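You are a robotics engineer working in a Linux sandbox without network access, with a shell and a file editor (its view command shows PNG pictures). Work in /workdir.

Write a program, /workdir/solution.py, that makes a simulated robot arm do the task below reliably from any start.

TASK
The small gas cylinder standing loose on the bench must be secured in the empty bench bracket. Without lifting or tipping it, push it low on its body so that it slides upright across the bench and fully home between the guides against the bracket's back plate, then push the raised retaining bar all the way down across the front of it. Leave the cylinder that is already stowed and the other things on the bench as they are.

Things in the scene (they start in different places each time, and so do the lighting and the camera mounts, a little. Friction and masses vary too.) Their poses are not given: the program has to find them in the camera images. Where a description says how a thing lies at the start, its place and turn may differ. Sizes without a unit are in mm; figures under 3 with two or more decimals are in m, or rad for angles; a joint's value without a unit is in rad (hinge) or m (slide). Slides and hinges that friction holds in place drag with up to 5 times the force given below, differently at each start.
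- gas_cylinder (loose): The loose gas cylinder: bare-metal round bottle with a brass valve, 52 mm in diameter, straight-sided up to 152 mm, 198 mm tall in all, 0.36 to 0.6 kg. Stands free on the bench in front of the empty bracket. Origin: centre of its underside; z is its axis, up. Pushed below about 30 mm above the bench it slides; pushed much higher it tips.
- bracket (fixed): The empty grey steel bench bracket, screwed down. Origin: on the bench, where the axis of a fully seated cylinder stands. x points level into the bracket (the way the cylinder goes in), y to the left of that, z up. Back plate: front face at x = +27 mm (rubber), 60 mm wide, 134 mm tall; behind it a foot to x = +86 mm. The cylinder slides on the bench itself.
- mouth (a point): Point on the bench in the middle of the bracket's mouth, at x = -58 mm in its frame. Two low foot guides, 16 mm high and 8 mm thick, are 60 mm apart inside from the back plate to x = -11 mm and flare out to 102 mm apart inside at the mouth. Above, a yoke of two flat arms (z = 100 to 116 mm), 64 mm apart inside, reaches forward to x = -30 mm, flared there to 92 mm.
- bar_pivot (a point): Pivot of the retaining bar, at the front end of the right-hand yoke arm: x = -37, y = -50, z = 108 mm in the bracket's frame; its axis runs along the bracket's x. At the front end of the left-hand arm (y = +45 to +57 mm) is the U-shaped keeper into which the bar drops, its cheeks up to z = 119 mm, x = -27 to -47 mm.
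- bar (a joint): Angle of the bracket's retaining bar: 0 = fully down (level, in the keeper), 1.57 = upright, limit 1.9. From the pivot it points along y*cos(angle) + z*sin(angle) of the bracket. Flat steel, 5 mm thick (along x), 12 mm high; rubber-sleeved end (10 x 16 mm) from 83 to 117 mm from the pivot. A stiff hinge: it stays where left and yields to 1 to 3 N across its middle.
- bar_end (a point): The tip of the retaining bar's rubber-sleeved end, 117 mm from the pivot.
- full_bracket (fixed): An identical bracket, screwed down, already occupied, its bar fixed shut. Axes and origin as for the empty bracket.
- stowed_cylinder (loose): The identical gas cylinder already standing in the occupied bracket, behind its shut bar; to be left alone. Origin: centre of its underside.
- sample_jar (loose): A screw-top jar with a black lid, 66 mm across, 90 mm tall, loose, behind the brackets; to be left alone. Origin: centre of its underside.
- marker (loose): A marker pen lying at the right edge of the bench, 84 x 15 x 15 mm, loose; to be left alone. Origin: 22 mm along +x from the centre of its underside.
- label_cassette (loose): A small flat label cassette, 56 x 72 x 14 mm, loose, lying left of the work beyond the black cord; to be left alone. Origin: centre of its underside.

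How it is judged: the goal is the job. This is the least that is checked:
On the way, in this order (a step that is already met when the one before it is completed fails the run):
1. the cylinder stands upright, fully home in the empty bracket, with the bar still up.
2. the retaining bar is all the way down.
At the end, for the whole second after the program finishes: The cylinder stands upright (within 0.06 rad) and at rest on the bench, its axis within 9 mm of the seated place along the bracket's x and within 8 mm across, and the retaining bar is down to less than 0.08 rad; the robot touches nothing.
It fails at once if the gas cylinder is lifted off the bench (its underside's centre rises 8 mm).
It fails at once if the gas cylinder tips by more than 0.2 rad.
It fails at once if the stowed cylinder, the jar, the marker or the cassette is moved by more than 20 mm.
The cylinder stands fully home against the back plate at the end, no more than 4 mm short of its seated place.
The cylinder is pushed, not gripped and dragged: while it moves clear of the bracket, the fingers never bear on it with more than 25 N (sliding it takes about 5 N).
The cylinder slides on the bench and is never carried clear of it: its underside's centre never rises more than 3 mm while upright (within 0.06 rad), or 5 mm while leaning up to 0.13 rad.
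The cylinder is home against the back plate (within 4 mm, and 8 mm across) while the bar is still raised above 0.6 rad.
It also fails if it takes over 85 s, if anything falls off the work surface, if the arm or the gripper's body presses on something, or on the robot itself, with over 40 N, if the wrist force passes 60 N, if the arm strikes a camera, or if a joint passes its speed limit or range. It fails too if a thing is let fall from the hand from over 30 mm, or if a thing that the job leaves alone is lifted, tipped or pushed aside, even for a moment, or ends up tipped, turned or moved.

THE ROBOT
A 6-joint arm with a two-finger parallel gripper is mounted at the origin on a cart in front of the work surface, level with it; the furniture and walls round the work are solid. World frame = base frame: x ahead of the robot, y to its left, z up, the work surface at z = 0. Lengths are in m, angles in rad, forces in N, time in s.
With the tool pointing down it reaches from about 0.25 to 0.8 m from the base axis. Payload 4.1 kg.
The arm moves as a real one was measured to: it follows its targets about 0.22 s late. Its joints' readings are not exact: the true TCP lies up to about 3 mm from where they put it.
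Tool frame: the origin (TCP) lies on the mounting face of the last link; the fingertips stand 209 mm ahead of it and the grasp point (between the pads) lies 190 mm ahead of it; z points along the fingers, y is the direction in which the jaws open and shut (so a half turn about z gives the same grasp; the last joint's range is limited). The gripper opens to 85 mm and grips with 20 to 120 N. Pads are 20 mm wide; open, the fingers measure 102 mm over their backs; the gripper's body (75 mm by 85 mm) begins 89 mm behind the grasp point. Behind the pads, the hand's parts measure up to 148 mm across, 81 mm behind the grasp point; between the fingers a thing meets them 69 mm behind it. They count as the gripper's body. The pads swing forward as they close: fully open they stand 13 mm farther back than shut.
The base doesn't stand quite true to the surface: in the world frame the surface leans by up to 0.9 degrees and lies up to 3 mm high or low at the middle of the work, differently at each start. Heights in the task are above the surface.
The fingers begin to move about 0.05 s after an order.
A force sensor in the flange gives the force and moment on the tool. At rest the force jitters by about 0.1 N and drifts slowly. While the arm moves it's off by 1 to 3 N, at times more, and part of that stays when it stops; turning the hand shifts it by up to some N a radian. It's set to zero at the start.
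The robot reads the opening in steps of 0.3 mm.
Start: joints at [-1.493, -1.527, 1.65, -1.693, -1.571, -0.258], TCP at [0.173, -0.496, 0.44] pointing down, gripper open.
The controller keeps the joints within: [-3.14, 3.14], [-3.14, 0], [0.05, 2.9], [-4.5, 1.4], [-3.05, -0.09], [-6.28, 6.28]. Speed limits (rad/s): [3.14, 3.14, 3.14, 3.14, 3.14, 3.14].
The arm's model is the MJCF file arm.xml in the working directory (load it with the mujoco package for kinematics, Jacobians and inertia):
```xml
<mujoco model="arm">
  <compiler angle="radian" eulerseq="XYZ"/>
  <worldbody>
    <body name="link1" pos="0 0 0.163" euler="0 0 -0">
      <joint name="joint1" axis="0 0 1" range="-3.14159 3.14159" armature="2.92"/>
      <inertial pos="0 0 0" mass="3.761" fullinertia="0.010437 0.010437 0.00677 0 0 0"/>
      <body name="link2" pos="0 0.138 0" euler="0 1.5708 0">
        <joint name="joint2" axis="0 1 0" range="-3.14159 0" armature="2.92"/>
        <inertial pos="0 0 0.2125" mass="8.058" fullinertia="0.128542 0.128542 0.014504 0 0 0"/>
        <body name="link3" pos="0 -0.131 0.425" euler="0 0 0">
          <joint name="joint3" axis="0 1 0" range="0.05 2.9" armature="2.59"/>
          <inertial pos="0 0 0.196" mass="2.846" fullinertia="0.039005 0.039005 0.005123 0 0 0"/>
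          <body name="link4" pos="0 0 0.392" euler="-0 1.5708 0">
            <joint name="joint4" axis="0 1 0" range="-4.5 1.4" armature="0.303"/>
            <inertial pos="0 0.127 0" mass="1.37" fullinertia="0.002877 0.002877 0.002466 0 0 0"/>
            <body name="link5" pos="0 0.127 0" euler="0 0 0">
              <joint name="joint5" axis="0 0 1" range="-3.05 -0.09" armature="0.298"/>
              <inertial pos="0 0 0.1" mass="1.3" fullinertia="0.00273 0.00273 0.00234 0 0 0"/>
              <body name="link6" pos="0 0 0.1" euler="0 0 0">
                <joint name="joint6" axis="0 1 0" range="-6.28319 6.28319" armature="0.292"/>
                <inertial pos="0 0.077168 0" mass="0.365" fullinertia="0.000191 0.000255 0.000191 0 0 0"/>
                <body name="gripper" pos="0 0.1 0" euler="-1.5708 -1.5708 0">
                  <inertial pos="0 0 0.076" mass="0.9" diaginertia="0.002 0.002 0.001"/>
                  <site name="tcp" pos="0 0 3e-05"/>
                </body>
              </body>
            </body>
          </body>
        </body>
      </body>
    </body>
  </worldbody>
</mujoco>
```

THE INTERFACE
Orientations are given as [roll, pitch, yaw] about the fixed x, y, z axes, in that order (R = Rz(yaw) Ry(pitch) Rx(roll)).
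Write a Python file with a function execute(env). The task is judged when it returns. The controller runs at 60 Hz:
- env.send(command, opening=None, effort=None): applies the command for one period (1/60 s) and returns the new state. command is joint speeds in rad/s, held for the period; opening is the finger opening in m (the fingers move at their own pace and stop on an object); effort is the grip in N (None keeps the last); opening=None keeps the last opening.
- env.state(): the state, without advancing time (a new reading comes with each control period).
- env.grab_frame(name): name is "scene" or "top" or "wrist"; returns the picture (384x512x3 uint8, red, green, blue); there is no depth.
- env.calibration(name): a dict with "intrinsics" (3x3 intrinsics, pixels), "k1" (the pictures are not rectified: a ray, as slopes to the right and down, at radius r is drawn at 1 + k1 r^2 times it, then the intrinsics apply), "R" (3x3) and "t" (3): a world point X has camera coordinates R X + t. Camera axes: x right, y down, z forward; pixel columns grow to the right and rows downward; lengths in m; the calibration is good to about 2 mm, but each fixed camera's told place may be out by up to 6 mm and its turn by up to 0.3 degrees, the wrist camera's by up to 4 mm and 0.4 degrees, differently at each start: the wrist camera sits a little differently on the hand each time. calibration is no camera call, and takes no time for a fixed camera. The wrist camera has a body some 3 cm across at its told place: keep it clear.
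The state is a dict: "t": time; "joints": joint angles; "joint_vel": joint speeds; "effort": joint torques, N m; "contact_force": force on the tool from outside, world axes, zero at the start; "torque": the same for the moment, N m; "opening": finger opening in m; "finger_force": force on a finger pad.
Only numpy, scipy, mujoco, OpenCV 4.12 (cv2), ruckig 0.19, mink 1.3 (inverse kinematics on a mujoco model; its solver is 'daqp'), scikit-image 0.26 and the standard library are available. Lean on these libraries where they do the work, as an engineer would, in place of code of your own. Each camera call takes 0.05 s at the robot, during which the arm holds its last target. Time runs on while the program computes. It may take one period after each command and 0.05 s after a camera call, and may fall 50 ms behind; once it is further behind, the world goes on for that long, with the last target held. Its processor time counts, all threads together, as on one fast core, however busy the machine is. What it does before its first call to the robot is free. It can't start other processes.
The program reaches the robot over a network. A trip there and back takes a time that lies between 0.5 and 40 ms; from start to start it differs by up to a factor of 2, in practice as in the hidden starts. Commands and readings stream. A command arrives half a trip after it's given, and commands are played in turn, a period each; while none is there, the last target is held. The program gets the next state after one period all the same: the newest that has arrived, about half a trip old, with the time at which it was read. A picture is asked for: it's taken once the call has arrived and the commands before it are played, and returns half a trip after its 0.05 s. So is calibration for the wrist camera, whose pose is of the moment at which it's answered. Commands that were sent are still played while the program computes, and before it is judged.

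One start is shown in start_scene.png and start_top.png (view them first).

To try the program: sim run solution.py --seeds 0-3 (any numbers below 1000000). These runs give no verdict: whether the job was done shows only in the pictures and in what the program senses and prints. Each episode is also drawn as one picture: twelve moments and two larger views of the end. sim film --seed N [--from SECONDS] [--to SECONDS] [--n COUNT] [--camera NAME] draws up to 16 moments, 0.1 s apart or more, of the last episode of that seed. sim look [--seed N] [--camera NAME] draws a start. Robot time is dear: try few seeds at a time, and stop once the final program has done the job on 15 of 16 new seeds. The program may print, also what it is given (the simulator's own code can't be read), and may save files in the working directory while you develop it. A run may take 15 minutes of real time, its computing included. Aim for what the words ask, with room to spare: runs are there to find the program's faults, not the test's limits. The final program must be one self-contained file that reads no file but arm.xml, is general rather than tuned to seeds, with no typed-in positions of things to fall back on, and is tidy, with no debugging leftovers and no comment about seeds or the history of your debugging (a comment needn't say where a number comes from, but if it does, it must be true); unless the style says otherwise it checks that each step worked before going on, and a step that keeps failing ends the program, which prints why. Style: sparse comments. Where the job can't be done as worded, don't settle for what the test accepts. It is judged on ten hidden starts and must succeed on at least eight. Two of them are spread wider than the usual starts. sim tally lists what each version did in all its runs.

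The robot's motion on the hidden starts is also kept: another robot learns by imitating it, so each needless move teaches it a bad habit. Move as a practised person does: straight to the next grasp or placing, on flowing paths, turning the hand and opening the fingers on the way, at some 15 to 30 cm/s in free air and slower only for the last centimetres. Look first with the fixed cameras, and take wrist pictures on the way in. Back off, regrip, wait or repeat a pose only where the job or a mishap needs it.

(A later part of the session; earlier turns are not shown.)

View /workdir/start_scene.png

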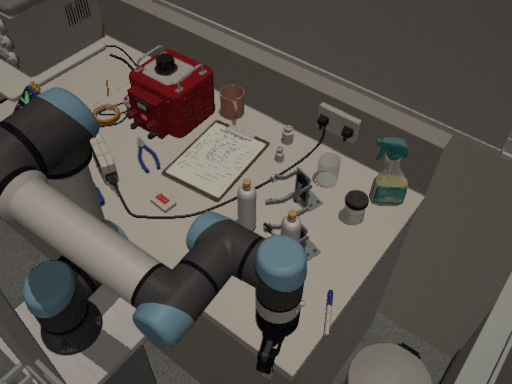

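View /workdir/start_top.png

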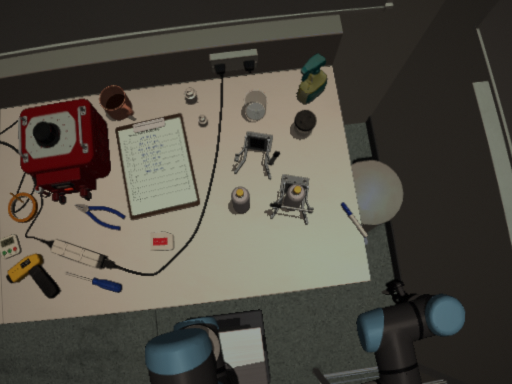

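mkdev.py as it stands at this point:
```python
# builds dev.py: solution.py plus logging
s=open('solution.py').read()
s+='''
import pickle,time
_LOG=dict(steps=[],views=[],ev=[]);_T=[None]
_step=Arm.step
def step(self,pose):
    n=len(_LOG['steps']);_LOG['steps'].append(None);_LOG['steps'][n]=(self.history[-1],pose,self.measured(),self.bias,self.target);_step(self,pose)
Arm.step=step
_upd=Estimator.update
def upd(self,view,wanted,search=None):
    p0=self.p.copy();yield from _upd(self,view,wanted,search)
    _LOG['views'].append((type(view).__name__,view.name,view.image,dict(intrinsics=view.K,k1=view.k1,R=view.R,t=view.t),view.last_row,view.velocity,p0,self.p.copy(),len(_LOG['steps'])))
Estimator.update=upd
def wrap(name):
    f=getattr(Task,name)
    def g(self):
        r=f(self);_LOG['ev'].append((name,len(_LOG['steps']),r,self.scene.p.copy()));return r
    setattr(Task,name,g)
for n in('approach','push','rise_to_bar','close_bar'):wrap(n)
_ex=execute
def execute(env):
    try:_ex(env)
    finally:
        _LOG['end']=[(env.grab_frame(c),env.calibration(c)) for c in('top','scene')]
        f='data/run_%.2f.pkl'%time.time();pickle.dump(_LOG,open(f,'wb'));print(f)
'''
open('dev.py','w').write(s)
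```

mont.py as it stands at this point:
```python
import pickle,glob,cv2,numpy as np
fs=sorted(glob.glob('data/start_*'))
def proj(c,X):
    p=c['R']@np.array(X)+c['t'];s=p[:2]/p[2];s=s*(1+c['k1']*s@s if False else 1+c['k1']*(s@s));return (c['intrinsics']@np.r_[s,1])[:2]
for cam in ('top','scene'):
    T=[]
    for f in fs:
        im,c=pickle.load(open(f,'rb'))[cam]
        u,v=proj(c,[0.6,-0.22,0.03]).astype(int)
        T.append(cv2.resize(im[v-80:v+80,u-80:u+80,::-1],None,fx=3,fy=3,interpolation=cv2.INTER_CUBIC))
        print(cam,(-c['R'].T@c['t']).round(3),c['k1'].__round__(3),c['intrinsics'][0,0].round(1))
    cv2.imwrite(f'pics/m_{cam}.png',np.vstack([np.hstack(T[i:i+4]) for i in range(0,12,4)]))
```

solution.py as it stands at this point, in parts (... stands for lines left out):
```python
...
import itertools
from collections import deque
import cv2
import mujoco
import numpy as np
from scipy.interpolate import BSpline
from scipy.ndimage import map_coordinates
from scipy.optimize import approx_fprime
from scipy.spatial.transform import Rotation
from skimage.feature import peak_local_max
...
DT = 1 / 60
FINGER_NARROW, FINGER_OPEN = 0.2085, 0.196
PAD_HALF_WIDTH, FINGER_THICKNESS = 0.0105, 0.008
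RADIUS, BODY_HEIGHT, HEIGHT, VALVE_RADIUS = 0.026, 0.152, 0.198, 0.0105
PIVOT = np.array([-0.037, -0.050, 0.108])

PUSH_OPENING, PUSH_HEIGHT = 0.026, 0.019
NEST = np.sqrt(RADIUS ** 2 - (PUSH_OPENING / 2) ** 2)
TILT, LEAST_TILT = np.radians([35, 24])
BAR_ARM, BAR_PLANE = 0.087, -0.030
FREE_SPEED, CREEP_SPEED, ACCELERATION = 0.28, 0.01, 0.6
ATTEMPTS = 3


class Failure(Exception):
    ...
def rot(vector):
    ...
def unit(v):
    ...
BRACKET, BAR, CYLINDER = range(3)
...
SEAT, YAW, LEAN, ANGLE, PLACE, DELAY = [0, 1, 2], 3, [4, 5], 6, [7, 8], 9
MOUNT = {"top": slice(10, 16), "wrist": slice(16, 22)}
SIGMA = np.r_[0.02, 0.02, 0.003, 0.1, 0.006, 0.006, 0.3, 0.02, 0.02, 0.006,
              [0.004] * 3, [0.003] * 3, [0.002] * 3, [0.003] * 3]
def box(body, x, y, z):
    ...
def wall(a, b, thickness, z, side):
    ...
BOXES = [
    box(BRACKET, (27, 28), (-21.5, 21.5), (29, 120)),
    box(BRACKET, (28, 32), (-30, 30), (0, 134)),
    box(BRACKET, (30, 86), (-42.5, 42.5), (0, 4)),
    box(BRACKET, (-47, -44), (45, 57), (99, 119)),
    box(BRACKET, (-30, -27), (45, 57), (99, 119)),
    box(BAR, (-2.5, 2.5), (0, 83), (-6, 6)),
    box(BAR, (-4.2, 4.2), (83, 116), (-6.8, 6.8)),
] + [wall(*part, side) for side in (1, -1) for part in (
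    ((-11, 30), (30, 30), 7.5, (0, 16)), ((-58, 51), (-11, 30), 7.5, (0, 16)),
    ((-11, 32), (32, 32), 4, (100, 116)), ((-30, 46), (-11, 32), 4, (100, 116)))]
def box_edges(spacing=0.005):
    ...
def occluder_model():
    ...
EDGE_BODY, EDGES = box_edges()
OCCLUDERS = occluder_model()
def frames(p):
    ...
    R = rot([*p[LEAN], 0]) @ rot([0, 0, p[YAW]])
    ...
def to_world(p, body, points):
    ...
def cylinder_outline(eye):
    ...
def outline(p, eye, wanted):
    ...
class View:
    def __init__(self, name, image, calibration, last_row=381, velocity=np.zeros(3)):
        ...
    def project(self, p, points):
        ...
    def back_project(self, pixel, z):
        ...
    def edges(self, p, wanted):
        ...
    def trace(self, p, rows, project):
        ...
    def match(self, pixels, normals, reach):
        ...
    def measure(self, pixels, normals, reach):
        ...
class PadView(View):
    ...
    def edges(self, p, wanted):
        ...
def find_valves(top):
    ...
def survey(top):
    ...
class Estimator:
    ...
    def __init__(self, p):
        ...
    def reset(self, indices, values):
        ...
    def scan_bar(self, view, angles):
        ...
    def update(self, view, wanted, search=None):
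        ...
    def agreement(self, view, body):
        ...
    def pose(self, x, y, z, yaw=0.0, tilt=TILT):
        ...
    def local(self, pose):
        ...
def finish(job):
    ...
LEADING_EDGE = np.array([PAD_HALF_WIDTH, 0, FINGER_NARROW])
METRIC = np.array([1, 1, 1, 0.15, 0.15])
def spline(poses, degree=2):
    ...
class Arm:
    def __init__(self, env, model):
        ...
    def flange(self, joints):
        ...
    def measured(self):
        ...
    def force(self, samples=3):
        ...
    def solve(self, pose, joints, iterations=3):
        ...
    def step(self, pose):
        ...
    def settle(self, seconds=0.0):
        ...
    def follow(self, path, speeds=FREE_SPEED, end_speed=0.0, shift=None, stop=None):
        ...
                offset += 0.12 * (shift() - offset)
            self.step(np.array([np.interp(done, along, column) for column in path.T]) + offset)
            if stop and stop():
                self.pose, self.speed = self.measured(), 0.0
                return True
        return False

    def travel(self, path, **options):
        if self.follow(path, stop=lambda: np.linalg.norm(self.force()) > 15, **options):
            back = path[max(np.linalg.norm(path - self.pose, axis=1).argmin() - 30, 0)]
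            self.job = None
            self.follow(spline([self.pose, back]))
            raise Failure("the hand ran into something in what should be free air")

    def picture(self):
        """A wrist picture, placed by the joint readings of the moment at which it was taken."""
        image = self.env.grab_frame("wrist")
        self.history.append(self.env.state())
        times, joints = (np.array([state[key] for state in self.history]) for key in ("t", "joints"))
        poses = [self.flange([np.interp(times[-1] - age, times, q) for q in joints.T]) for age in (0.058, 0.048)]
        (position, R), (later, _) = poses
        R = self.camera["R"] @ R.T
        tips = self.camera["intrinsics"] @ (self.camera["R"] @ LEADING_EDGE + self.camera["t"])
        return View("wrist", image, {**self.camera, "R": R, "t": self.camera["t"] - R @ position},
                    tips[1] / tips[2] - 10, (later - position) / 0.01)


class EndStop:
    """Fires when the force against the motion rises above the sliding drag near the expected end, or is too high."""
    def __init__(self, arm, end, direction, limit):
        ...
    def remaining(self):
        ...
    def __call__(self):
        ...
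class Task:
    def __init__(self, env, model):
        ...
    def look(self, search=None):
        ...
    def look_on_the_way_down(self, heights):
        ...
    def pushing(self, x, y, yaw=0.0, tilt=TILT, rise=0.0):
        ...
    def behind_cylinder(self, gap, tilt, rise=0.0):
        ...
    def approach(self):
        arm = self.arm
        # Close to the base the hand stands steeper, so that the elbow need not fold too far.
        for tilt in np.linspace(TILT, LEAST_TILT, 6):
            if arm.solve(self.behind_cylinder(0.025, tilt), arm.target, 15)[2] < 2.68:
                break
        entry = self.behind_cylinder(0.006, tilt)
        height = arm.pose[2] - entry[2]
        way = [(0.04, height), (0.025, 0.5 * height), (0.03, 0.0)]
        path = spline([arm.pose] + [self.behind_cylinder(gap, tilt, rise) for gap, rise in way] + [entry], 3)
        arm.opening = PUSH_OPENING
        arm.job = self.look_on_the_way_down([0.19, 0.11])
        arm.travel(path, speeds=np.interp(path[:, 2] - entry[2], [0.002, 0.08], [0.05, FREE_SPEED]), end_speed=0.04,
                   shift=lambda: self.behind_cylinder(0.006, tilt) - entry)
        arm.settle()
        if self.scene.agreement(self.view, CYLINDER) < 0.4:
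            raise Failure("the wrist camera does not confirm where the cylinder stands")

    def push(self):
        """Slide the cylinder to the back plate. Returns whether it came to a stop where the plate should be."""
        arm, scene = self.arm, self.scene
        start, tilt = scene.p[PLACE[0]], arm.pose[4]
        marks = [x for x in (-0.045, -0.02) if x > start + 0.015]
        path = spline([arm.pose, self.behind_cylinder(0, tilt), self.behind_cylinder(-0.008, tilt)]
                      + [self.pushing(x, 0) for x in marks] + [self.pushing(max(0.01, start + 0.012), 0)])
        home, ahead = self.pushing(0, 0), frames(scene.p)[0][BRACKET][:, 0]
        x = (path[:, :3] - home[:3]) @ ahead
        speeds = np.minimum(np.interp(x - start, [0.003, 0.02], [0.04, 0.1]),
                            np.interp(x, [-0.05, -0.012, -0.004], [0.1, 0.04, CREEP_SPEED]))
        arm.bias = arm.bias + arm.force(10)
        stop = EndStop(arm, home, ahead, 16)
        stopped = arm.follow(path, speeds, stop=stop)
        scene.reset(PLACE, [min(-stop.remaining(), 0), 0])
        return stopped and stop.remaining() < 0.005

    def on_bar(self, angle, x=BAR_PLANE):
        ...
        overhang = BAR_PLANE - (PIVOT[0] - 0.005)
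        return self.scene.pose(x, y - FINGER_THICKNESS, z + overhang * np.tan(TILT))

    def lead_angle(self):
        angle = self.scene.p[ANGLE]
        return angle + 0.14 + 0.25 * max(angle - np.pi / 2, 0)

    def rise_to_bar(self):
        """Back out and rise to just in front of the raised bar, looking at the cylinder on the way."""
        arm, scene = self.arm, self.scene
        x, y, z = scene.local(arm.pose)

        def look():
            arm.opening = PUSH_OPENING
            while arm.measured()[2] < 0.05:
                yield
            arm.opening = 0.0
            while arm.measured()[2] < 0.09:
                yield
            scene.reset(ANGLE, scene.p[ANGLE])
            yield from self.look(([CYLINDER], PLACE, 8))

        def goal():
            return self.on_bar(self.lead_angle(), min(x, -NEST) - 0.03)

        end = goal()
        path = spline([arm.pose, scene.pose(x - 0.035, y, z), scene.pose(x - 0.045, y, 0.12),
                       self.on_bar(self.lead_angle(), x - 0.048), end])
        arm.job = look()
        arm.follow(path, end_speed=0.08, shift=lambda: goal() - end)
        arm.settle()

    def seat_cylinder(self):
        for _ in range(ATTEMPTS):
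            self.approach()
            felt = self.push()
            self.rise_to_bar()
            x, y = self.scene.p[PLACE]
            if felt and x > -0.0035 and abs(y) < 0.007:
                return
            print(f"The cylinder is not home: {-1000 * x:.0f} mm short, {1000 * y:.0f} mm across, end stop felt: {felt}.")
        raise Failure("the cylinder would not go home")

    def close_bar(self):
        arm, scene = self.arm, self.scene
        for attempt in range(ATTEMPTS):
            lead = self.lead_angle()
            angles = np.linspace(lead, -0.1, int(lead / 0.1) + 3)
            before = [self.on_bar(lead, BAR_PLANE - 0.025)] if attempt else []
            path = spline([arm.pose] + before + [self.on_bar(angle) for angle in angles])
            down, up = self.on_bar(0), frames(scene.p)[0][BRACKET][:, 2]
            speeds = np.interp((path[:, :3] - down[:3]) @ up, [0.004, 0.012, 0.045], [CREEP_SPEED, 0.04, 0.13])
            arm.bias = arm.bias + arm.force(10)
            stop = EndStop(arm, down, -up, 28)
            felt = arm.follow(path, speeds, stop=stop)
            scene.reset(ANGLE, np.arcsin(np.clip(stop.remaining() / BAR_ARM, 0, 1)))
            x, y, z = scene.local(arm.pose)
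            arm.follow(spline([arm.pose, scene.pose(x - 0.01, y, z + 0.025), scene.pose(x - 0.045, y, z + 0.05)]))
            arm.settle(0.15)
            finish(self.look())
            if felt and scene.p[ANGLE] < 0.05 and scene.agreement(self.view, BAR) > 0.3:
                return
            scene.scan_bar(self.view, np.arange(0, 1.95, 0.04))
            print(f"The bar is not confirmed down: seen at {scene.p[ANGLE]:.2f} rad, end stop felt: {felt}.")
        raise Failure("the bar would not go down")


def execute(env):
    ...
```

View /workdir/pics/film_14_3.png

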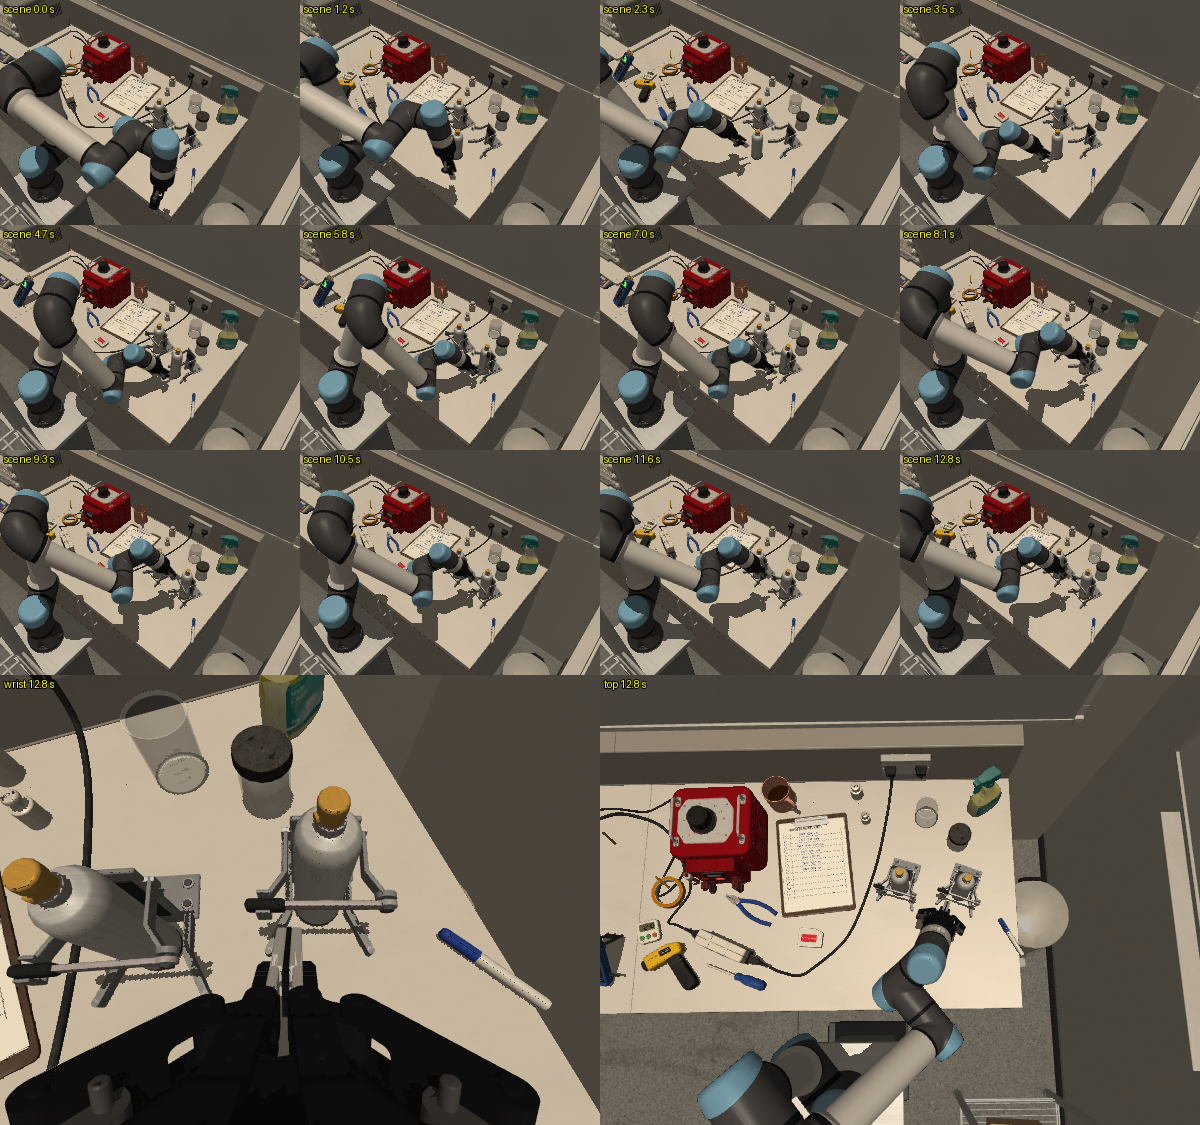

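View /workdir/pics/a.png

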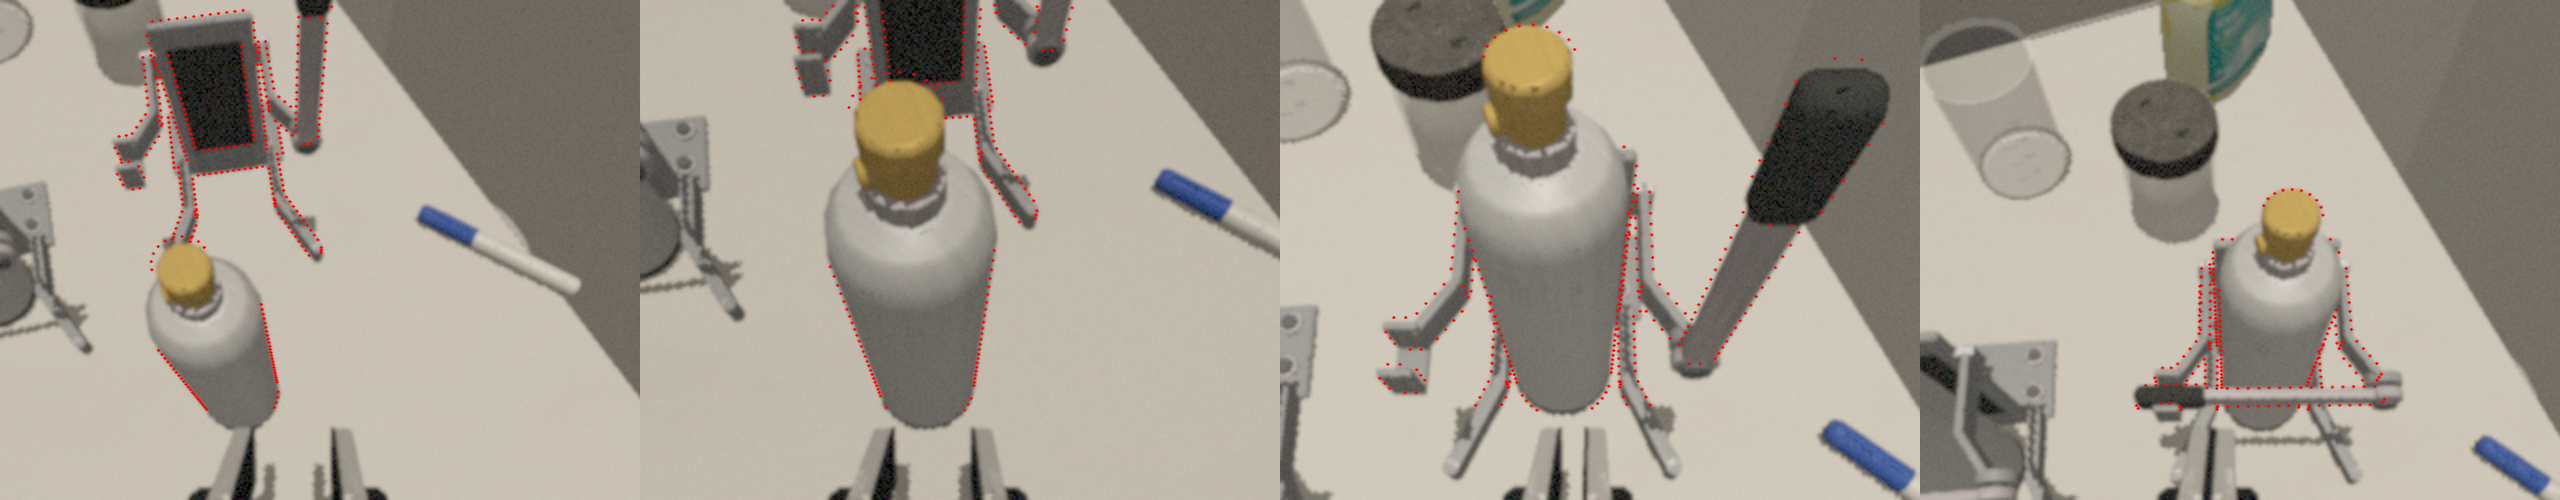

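```bash
cd /workdir; sim run dev.py --seeds 6,9,10,1 | grep -v '^ *$'; python an.py 4
```

View /workdir/pics/a.png

```text
seed 6: ran (12.8 s, 0.17 s of it while the program computed)
  peaks (forces smoothed over 0.04 s; joint_speed as a share of its limit): {'wrist_N': 14.51, 'joint_speed': 0.37}
  printed:
    Done: the cylinder is home and the bar is down.
    data/run_1799214413.84.pkl
seed 9: ran (12.5 s, 0.12 s of it while the program computed)
  peaks (forces smoothed over 0.04 s; joint_speed as a share of its limit): {'wrist_N': 14.05, 'joint_speed': 0.37}
  printed:
    Done: the cylinder is home and the bar is down.
    data/run_1799214417.45.pkl
seed 10: ran (12.91 s, 0.16 s of it while the program computed)
  peaks (forces smoothed over 0.04 s; joint_speed as a share of its limit): {'wrist_N': 13.09, 'joint_speed': 0.33}
  printed:
    Done: the cylinder is home and the bar is down.
    data/run_1799214412.93.pkl
seed 1: ran (12.86 s, 0.15 s of it while the program computed)
  peaks (forces smoothed over 0.04 s; joint_speed as a share of its limit): {'wrist_N': 12.85, 'joint_speed': 0.34}
  printed:
    Done: the cylinder is home and the bar is down.
    data/run_1799214413.44.pkl
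seed 1 drawn, picture: /workdir/pics/film_18_1.png
seed 6 drawn, picture: /workdir/pics/film_18_6.png
seed 9 drawn, picture: /workdir/pics/film_18_9.png
seed 10 drawn, picture: /workdir/pics/film_18_10.png
4 run
== data/run_1799214412.93.pkl T 0.0..11.4 q3max 2.65 gaps [308.3  75.   83.3  75. ]
   top 0 seat [ 562.6 -248.    -0. ] yaw,lean,bar [-516.9    1.1    0.3 1603.8] cyl [-143.9   18.7] delay 0.0 v 0.00 agree [80. 93. 89.]
   wrist 124 seat [ 563.2 -249.8   -0.3] yaw,lean,bar [-498.6    4.     5.3 1595.3] cyl [-144.4   19.8] delay 0.2 v 0.21 agree [89. 81. 97.]
   wrist 151 seat [ 565.4 -247.3   -0.6] yaw,lean,bar [-495.6    6.1    5.4 1595.7] cyl [-144.6   20.1] delay 7.1 v 0.23 agree [86.  0. 96.]
   wrist 432 seat [ 565.7 -248.1   -2. ] yaw,lean,bar [-494.8    6.1    7.1 1585.1] cyl [-0.  2.] delay 3.3 v 0.25 agree [74. 62. 58.]
   wrist 656 seat [ 565.7 -249.    -1.5] yaw,lean,bar [-494.6    6.4    7.   -18.6] cyl [-0.   2.1] delay 0.6 v 0.04 agree [82. 88. 75.]
   approach None t 3.4 tip [-182.2   24.    24.7] tilt 26 Fmin [-1.2 -2.5 -2.2] Fmax [2.2 0.4 2.5] zmin 25.4
   push True t 6.7 tip [-19.2   0.   18.6] tilt 35 Fmin [-8.4 -1.9 -1. ] Fmax [1.1 1.6 2.1] zmin 18.6
   rise_to_bar None t 8.0 tip [-61.7 -65.2 186.2] tilt 35 Fmin [-13.4  -2.3  -2. ] Fmax [2.2 1.5 4.4] zmin 19.6
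   close_bar None t 11.4 tip [-68.8  29.4 169.7] tilt 35 Fmin [-5.1 -1.1 -2.7] Fmax [1.3 2.4 9.8] zmin 123.8
== data/run_1799214413.44.pkl T 0.0..11.4 q3max 2.55 gaps [300.   83.4  75.   83.3]
   top 0 seat [ 595.4 -307.    -0.3] yaw,lean,bar [-262.2    0.5    0.9 1701.7] cyl [-142.   -14.6] delay 0.0 v 0.00 agree [82. 92. 99.]
   wrist 107 seat [ 601.8 -311.2   -1.8] yaw,lean,bar [-255.7   -1.4    0.7 1713.4] cyl [-141.4  -14.9] delay -0.7 v 0.18 agree [85. 90. 93.]
   wrist 132 seat [ 602.  -311.2   -0.7] yaw,lean,bar [-254.6   -2.2    2.3 1717. ] cyl [-141.5  -14.8] delay 5.8 v 0.24 agree [75. 88. 97.]
   wrist 409 seat [ 602.6 -313.    -1.8] yaw,lean,bar [-255.5   -2.8    3.6 1718.3] cyl [-0.8  1.4] delay -3.0 v 0.24 agree [76. 50. 66.]
   wrist 654 seat [ 602.9 -313.5   -1.6] yaw,lean,bar [-254.8   -2.5    3.8  -25.2] cyl [-0.7  1.6] delay 0.6 v 0.04 agree [87. 88. 67.]
   approach None t 3.1 tip [-178.9  -18.1   24.1] tilt 35 Fmin [-3.1 -0.9 -1.7] Fmax [1.8 5.3 4.9] zmin 24.8
   push True t 6.3 tip [-19.4   0.   18.3] tilt 35 Fmin [-8.5 -1.2 -1.7] Fmax [1.  0.9 1. ] zmin 18.4
   rise_to_bar None t 7.7 tip [-61.9 -77.7 183.6] tilt 35 Fmin [-12.5  -1.6  -2.5] Fmax [1.6 1.4 1.9] zmin 19.1
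   close_bar None t 11.4 tip [-69.2  29.  168.2] tilt 35 Fmin [-5.  -2.9 -1.5] Fmax [ 1.9  1.8 12.9] zmin 122.1
== data/run_1799214413.84.pkl T 0.0..11.3 q3max 2.66 gaps [350.  100.  100.   91.6]
   top 0 seat [ 603.8 -261.5    0.2] yaw,lean,bar [-432.5   -2.2   -0.1 1471.8] cyl [-134.8   21.6] delay 0.0 v 0.00 agree [ 77. 100.  97.]
   wrist 125 seat [ 605.3 -256.8   -1.1] yaw,lean,bar [-423.3   -0.7    3.7 1465.5] cyl [-134.7   21.1] delay -1.7 v 0.21 agree [88. 86. 98.]
   wrist 152 seat [ 606.  -256.5   -0.6] yaw,lean,bar [-423.1   -0.8    5.3 1468.3] cyl [-135.1   20.7] delay 4.1 v 0.23 agree [90. 79. 98.]
   wrist 420 seat [ 605.6 -257.8   -1.5] yaw,lean,bar [-424.3   -0.8    5.9 1463.9] cyl [-0.7  1.2] delay -0.6 v 0.26 agree [87. 90. 82.]
   wrist 642 seat [ 605.9 -258.3   -0.8] yaw,lean,bar [-424.2   -0.6    5.9  -27. ] cyl [-0.7  1.3] delay 0.6 v 0.05 agree [86. 88. 78.]
   approach None t 3.5 tip [-173.1   25.7   25.2] tilt 35 Fmin [-2.5 -2.5 -3.3] Fmax [2.  1.  1.8] zmin 26.0
   push True t 6.5 tip [-20.6   0.1  18.4] tilt 35 Fmin [-10.4  -0.9  -1.2] Fmax [0.5 2.  1.9] zmin 18.4
   rise_to_bar None t 7.9 tip [-62.7 -55.6 187.3] tilt 35 Fmin [-15.8  -1.7  -1.9] Fmax [1.5 1.3 3.4] zmin 19.0
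   close_bar None t 11.3 tip [-68.5  28.9 168.5] tilt 35 Fmin [-7.  -5.3 -2.1] Fmax [ 1.2  0.8 13.4] zmin 123.1
== data/run_1799214417.45.pkl T 0.0..11.0 q3max 2.66 gaps [283.3  83.4  83.3  83.3]
   top 0 seat [ 605.1 -301.5   -0.1] yaw,lean,bar [-308.4   -1.6   -0.  1308.8] cyl [-139.6   32.8] delay 0.0 v 0.00 agree [82. 98. 99.]
   wrist 117 seat [ 602.5 -302.3   -2.1] yaw,lean,bar [-301.1   -5.     2.  1291.1] cyl [-140.8   32.3] delay -0.9 v 0.21 agree [84. 75. 94.]
   wrist 143 seat [ 603.1 -301.8   -1.8] yaw,lean,bar [-300.9   -6.2    3.7 1294.2] cyl [-141.4   31.9] delay 4.9 v 0.24 agree [84. 71. 97.]
   wrist 413 seat [ 602.8 -302.4   -2.1] yaw,lean,bar [-302.3   -6.9    4.3 1291.3] cyl [-0.5  0. ] delay -0.1 v 0.26 agree [87. 67. 87.]
   wrist 631 seat [ 602.9 -302.7   -2. ] yaw,lean,bar [-302.3   -6.9    4.2  -31.1] cyl [-0.4  0.1] delay 0.3 v 0.04 agree [89. 82. 66.]
   approach None t 3.3 tip [-178.6   38.8   25. ] tilt 35 Fmin [-2.3 -1.7 -1.6] Fmax [1.4 3.3 3.7] zmin 25.7
   push True t 6.3 tip [-21.3  -0.   18.4] tilt 35 Fmin [-10.3  -0.9  -0.8] Fmax [0.3 2.4 2.3] zmin 18.5
   rise_to_bar None t 7.7 tip [-62.7 -44.5 188.3] tilt 35 Fmin [-15.7  -1.8  -1.9] Fmax [0.7 1.4 3.5] zmin 18.6
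   close_bar None t 11.0 tip [-68.6  28.8 168.6] tilt 35 Fmin [-5.6 -3.9 -2.3] Fmax [ 1.9  2.6 12.2] zmin 122.7
```

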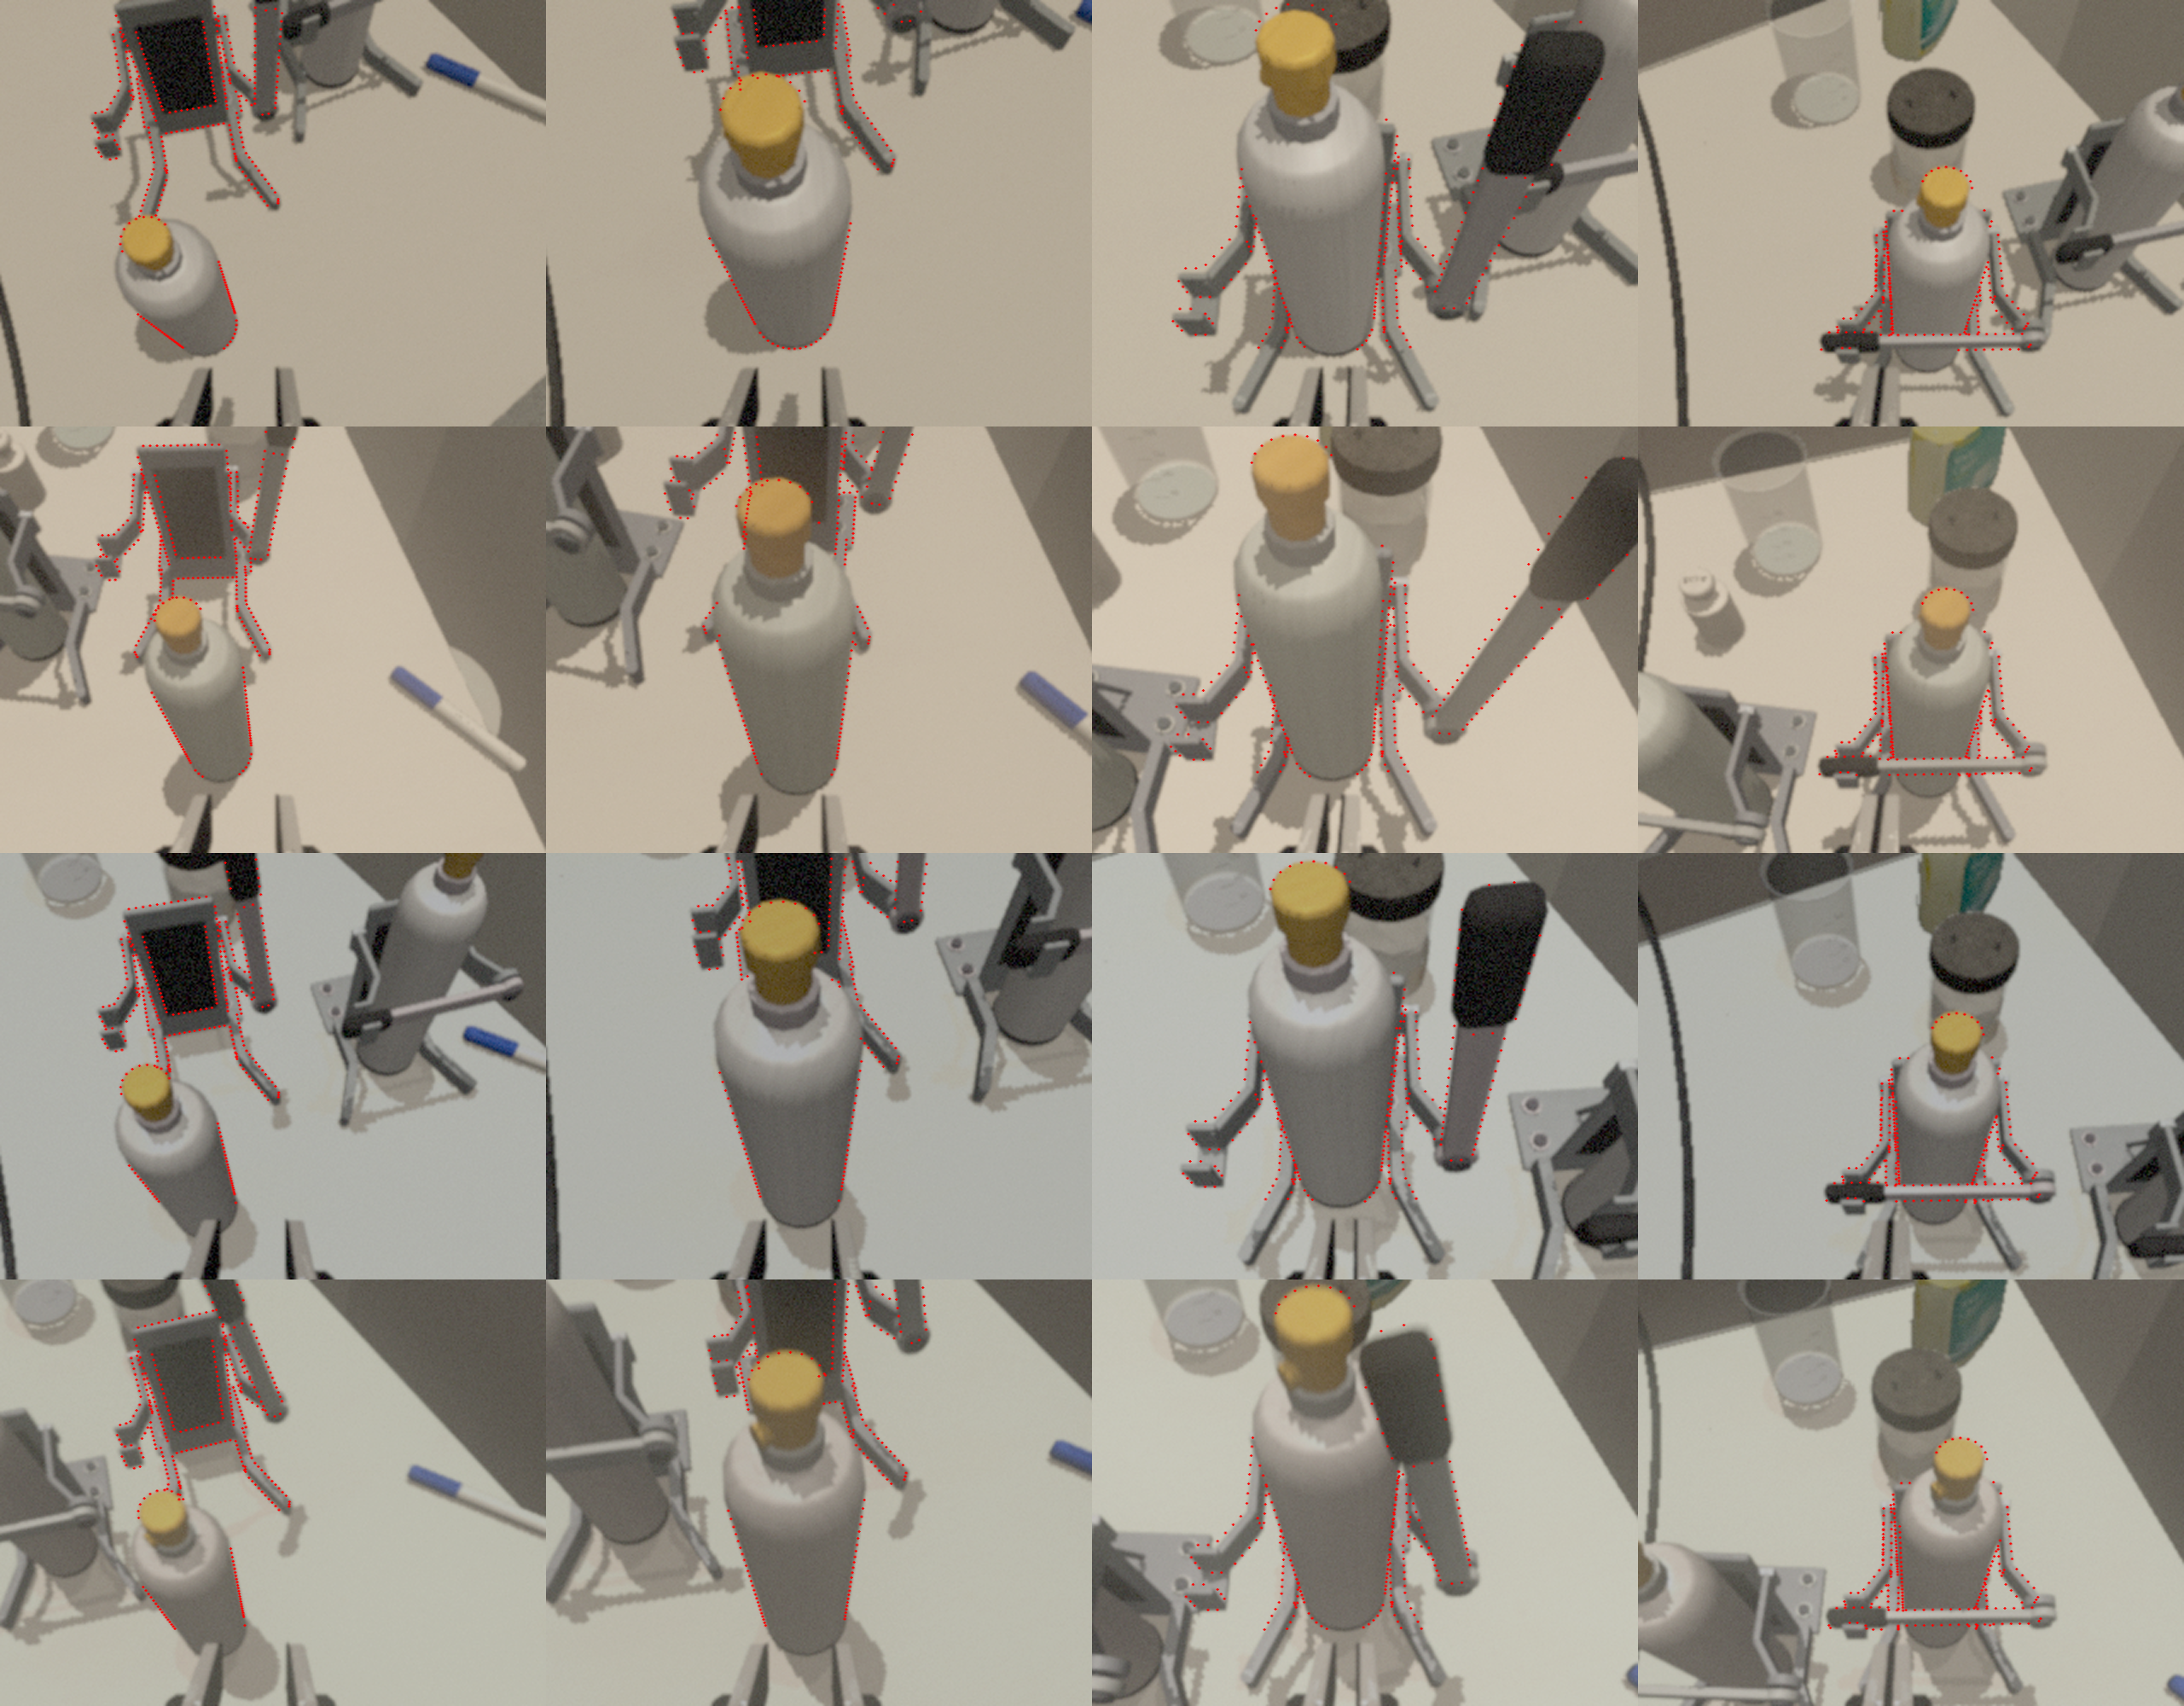

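```bash
cd /workdir; python - <<'E'
s=open('solution.py').read()
def rep(a,b):
    global s
    assert s.count(a)==1,a
    s=s.replace(a,b)
rep("np.radians([35, 24])","np.radians([37, 24])")
a=s.index("    def travel(");b=s.index("    def picture(")
s=s[:a]+'''    def travel(self, path, **options):
        """Follow a path through free air. The force of a contact that is just being left is let pass."""
        guarded_from = self.history[-1]["t"] + 0.4

        def bumped():
            return self.history[-1]["t"] > guarded_from and np.linalg.norm(self.force()) > 15

        if self.follow(path, stop=bumped, **options):
            back = path[max(np.linalg.norm(path - self.pose, axis=1).argmin() - 30, 0)]
            self.job = None
            self.follow(spline([self.pose, back]))
            raise Failure("the hand ran into something in what should be free air")

    def zero_force(self):
        self.bias = self.bias + self.force(10)

'''+s[b:]
s=s.replace("arm.bias = arm.bias + arm.force(10)","arm.zero_force()")
rep("[0.002, 0.08], [0.05, FREE_SPEED]","[0.002, 0.06], [0.06, FREE_SPEED]")
rep('''        if self.scene.agreement(self.view, CYLINDER) < 0.4:
            raise Failure("the wrist camera does not confirm where the cylinder stands")
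''','''        for _ in range(ATTEMPTS):
            if self.scene.agreement(self.view, CYLINDER) > 0.4:
                return
            arm.settle(0.3)
            self.scene.reset(PLACE, self.scene.p[PLACE])
            finish(self.look(([CYLINDER], PLACE, 25)))
        raise Failure("the wrist camera does not confirm where the cylinder stands")
''')
rep("[-0.05, -0.012, -0.004], [0.1, 0.04, CREEP_SPEED]","[-0.04, -0.01, -0.003], [0.1, 0.04, CREEP_SPEED]")
rep("EndStop(arm, home, ahead, 16)","EndStop(arm, home, ahead, 18)")
rep("return stopped and stop.remaining() < 0.005","return stopped and abs(stop.remaining() + 0.002) < 0.005")
rep("def rise_to_bar(self):","def rise_to_bar(self, felt):")
rep("self.rise_to_bar()","self.rise_to_bar(felt)")
rep("            arm.opening = PUSH_OPENING\n            while","            while")
rep("([CYLINDER], PLACE, 8))","([CYLINDER], PLACE, 6 if felt else 30))")
rep("        arm.follow(path, end_speed=0.08,","        arm.travel(path, end_speed=0.08,")
rep("x > -0.0035 and","x > -0.004 and")
rep("[0.004, 0.012, 0.045], [CREEP_SPEED, 0.04, 0.13]","[0.003, 0.009, 0.035], [CREEP_SPEED, 0.04, 0.15]")
rep("felt = arm.follow(path, speeds, stop=stop)\n","felt = arm.follow(path, speeds, stop=stop) and stop.remaining() < 0.004\n")
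rep("arm.follow(spline([arm.pose, scene.pose(x - 0.01, y, z + 0.025), scene.pose(x - 0.045, y, z + 0.05)]))","arm.travel(spline([arm.pose, scene.pose(x - 0.012, y, z + 0.025), scene.pose(x - 0.05, y, z + 0.045)]))")
rep("scene.p[ANGLE] < 0.05 and","scene.p[ANGLE] < 0.06 and")
open('solution.py','w').write(s)
s=open('mkdev.py').read().replace("def g(self):","def g(self,*a):").replace("r=f(self)","r=f(self,*a)");open('mkdev.py','w').write(s)
E
cat > stress.py <<'E'
from solution import *
import pickle,glob
np.set_printoptions(precision=3,suppress=True,linewidth=190)
rng=np.random.default_rng(0)
for f in sorted(glob.glob('data/start_*')):
    D=pickle.load(open(f,'rb'));im,c=D['top'];v=View('top',im,c);p=survey(v);o=[]
    vs=find_valves(v);loc=(vs-p[:2])@rot([0,0,p[3]])[:2,:2]
    for gain,haze,blur,noise,tint in((.5,0,0,3,1),(1.4,0,0,0,1),(1,.3,0,2,1),(1,.5,0,2,1),(1,0,1,3,1),(1,0,0,2,[1.15,1,.7]),(1,.3,.7,2,[.8,1,1.2])):
        J=(im*(1-haze)+haze*im[150:250,200:300].mean((0,1))*1.1)*gain*np.array(tint)
        if blur:J=cv2.GaussianBlur(J,None,blur)
        J=np.clip(J+rng.normal(0,noise,J.shape),0,255).astype(np.uint8)
        try:q=survey(View('top',J,c));o.append('%4.0f/%.2f'%(1e3*np.linalg.norm(q[:2]-p[:2]),abs(q[3]-p[3])))
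        except Failure:o.append('FAIL')
    print(len(vs),loc.ravel(),o)
class E:
    def state(s):return D['state']
    def calibration(s,n):return D[n][1]
arm=Arm(E(),mujoco.MjModel.from_xml_path('arm.xml'))
for cx,cy in((.39,-.185),(.36,-.18),(.36,-.1),(.34,-.2),(.42,-.05)):
  for yaw in(-.1,-.4,-.7):
    r=[]
    for d,t in((-.048,24),(-.022+.09,37)):
        q=arm.solve(np.array([cx+d*np.cos(yaw),cy+d*np.sin(yaw),.019,yaw,np.radians(t)]),arm.target,40);r.append(q[1:5])
    print(cx,cy,yaw,*r)
E
python stress.py
```

```text
2 [-0.067 -0.146 -0.173  0.018] ['   0/0.00', '   0/0.00', '   3/0.05', 'FAIL', '   0/0.00', '   0/0.00', '   0/0.00']
2 [-0.027  0.145 -0.14  -0.016] ['   0/0.00', '   0/0.00', 'FAIL', 'FAIL', '   0/0.00', '   0/0.00', 'FAIL']
2 [ 0.077 -0.145 -0.145 -0.008] ['   0/0.01', '   0/0.00', '   0/0.00', 'FAIL', '   3/0.05', '   0/0.00', '   0/0.00']
2 [-0.049  0.176 -0.152  0.014] ['   0/0.00', '   0/0.00', 'FAIL', 'FAIL', '   0/0.00', '   0/0.00', 'FAIL']
2 [-0.016 -0.137 -0.139  0.03 ] ['   0/0.01', '   0/0.00', '   0/0.00', 'FAIL', '   3/0.05', '   0/0.00', '   0/0.00']
2 [-0.027 -0.159 -0.132  0.025] ['   0/0.01', '   0/0.00', 'FAIL', 'FAIL', '   0/0.00', '   0/0.00', 'FAIL']
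2 [-0.016  0.165 -0.131  0.026] ['   0/0.00', '   0/0.00', '   0/0.00', 'FAIL', '   0/0.00', '   0/0.00', '   0/0.00']
2 [ 0.037  0.139 -0.156 -0.003] ['   0/0.00', '   0/0.00', '   0/0.00', 'FAIL', '   0/0.00', '   0/0.00', '   1/0.01']
2 [-0.068 -0.129 -0.163  0.025] ['   0/0.00', '   0/0.00', '   0/0.00', 'FAIL', '   0/0.00', '   0/0.00', '   0/0.00']
2 [ 0.036 -0.139 -0.164 -0.022] ['   0/0.00', '   0/0.00', 'FAIL', 'FAIL', '   0/0.00', '   0/0.00', 'FAIL']
2 [-0.036  0.138 -0.137  0.034] ['   0/0.00', '   0/0.00', '   0/0.01', 'FAIL', '   0/0.00', '   0/0.00', '   0/0.00']
2 [ 0.072 -0.128 -0.143  0.018] ['   0/0.00', '   0/0.00', 'FAIL', 'FAIL', '   3/0.01', '   0/0.00', 'FAIL']
0.39 -0.185 -0.1 [-1.884  2.719 -2.603 -1.199] [-1.437  2.647 -3.212 -1.073]
0.39 -0.185 -0.4 [-1.887  2.774 -2.8   -1.324] [-1.38   2.665 -3.436 -1.27 ]
0.39 -0.185 -0.7 [-1.796  2.756 -2.948 -1.528] [-1.341  2.642 -3.516 -1.52 ]
0.36 -0.18 -0.1 [-2.042  2.767 -2.444 -1.177] [-1.52   2.723 -3.159 -1.038]
0.36 -0.18 -0.4 [-2.078  2.832 -2.634 -1.283] [-1.442  2.748 -3.433 -1.225]
0.36 -0.18 -0.7 [-1.95   2.826 -2.858 -1.489] [-1.388  2.727 -3.55  -1.478]
0.36 -0.1 -0.1 [-2.35   2.853 -2.28  -1.203] [-1.555  2.826 -3.316 -1.114]
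0.36 -0.1 -0.4 [-2.263  2.889 -2.567 -1.37 ] [-1.458  2.822 -3.547 -1.349]
0.36 -0.1 -0.7 [-1.997  2.844 -2.834 -1.623] [-1.412  2.776 -3.578 -1.629]
0.34 -0.2 -0.1 [-2.063  2.757 -2.364 -1.163] [-1.563  2.732 -3.065 -1.002]
0.34 -0.2 -0.4 [-2.151  2.836 -2.519 -1.241] [-1.479  2.769 -3.379 -1.166]
0.34 -0.2 -0.7 [-2.044  2.851 -2.773 -1.428] [-1.411  2.758 -3.546 -1.409]
0.42 -0.05 -0.1 [-1.93   2.795 -2.782 -1.33 ] [-1.392  2.689 -3.453 -1.281]
0.42 -0.05 -0.4 [-1.823  2.772 -2.937 -1.54 ] [-1.352  2.663 -3.527 -1.535]
0.42 -0.05 -0.7 [-1.707  2.682 -2.927 -1.75 ] [-1.335  2.608 -3.455 -1.791]
```

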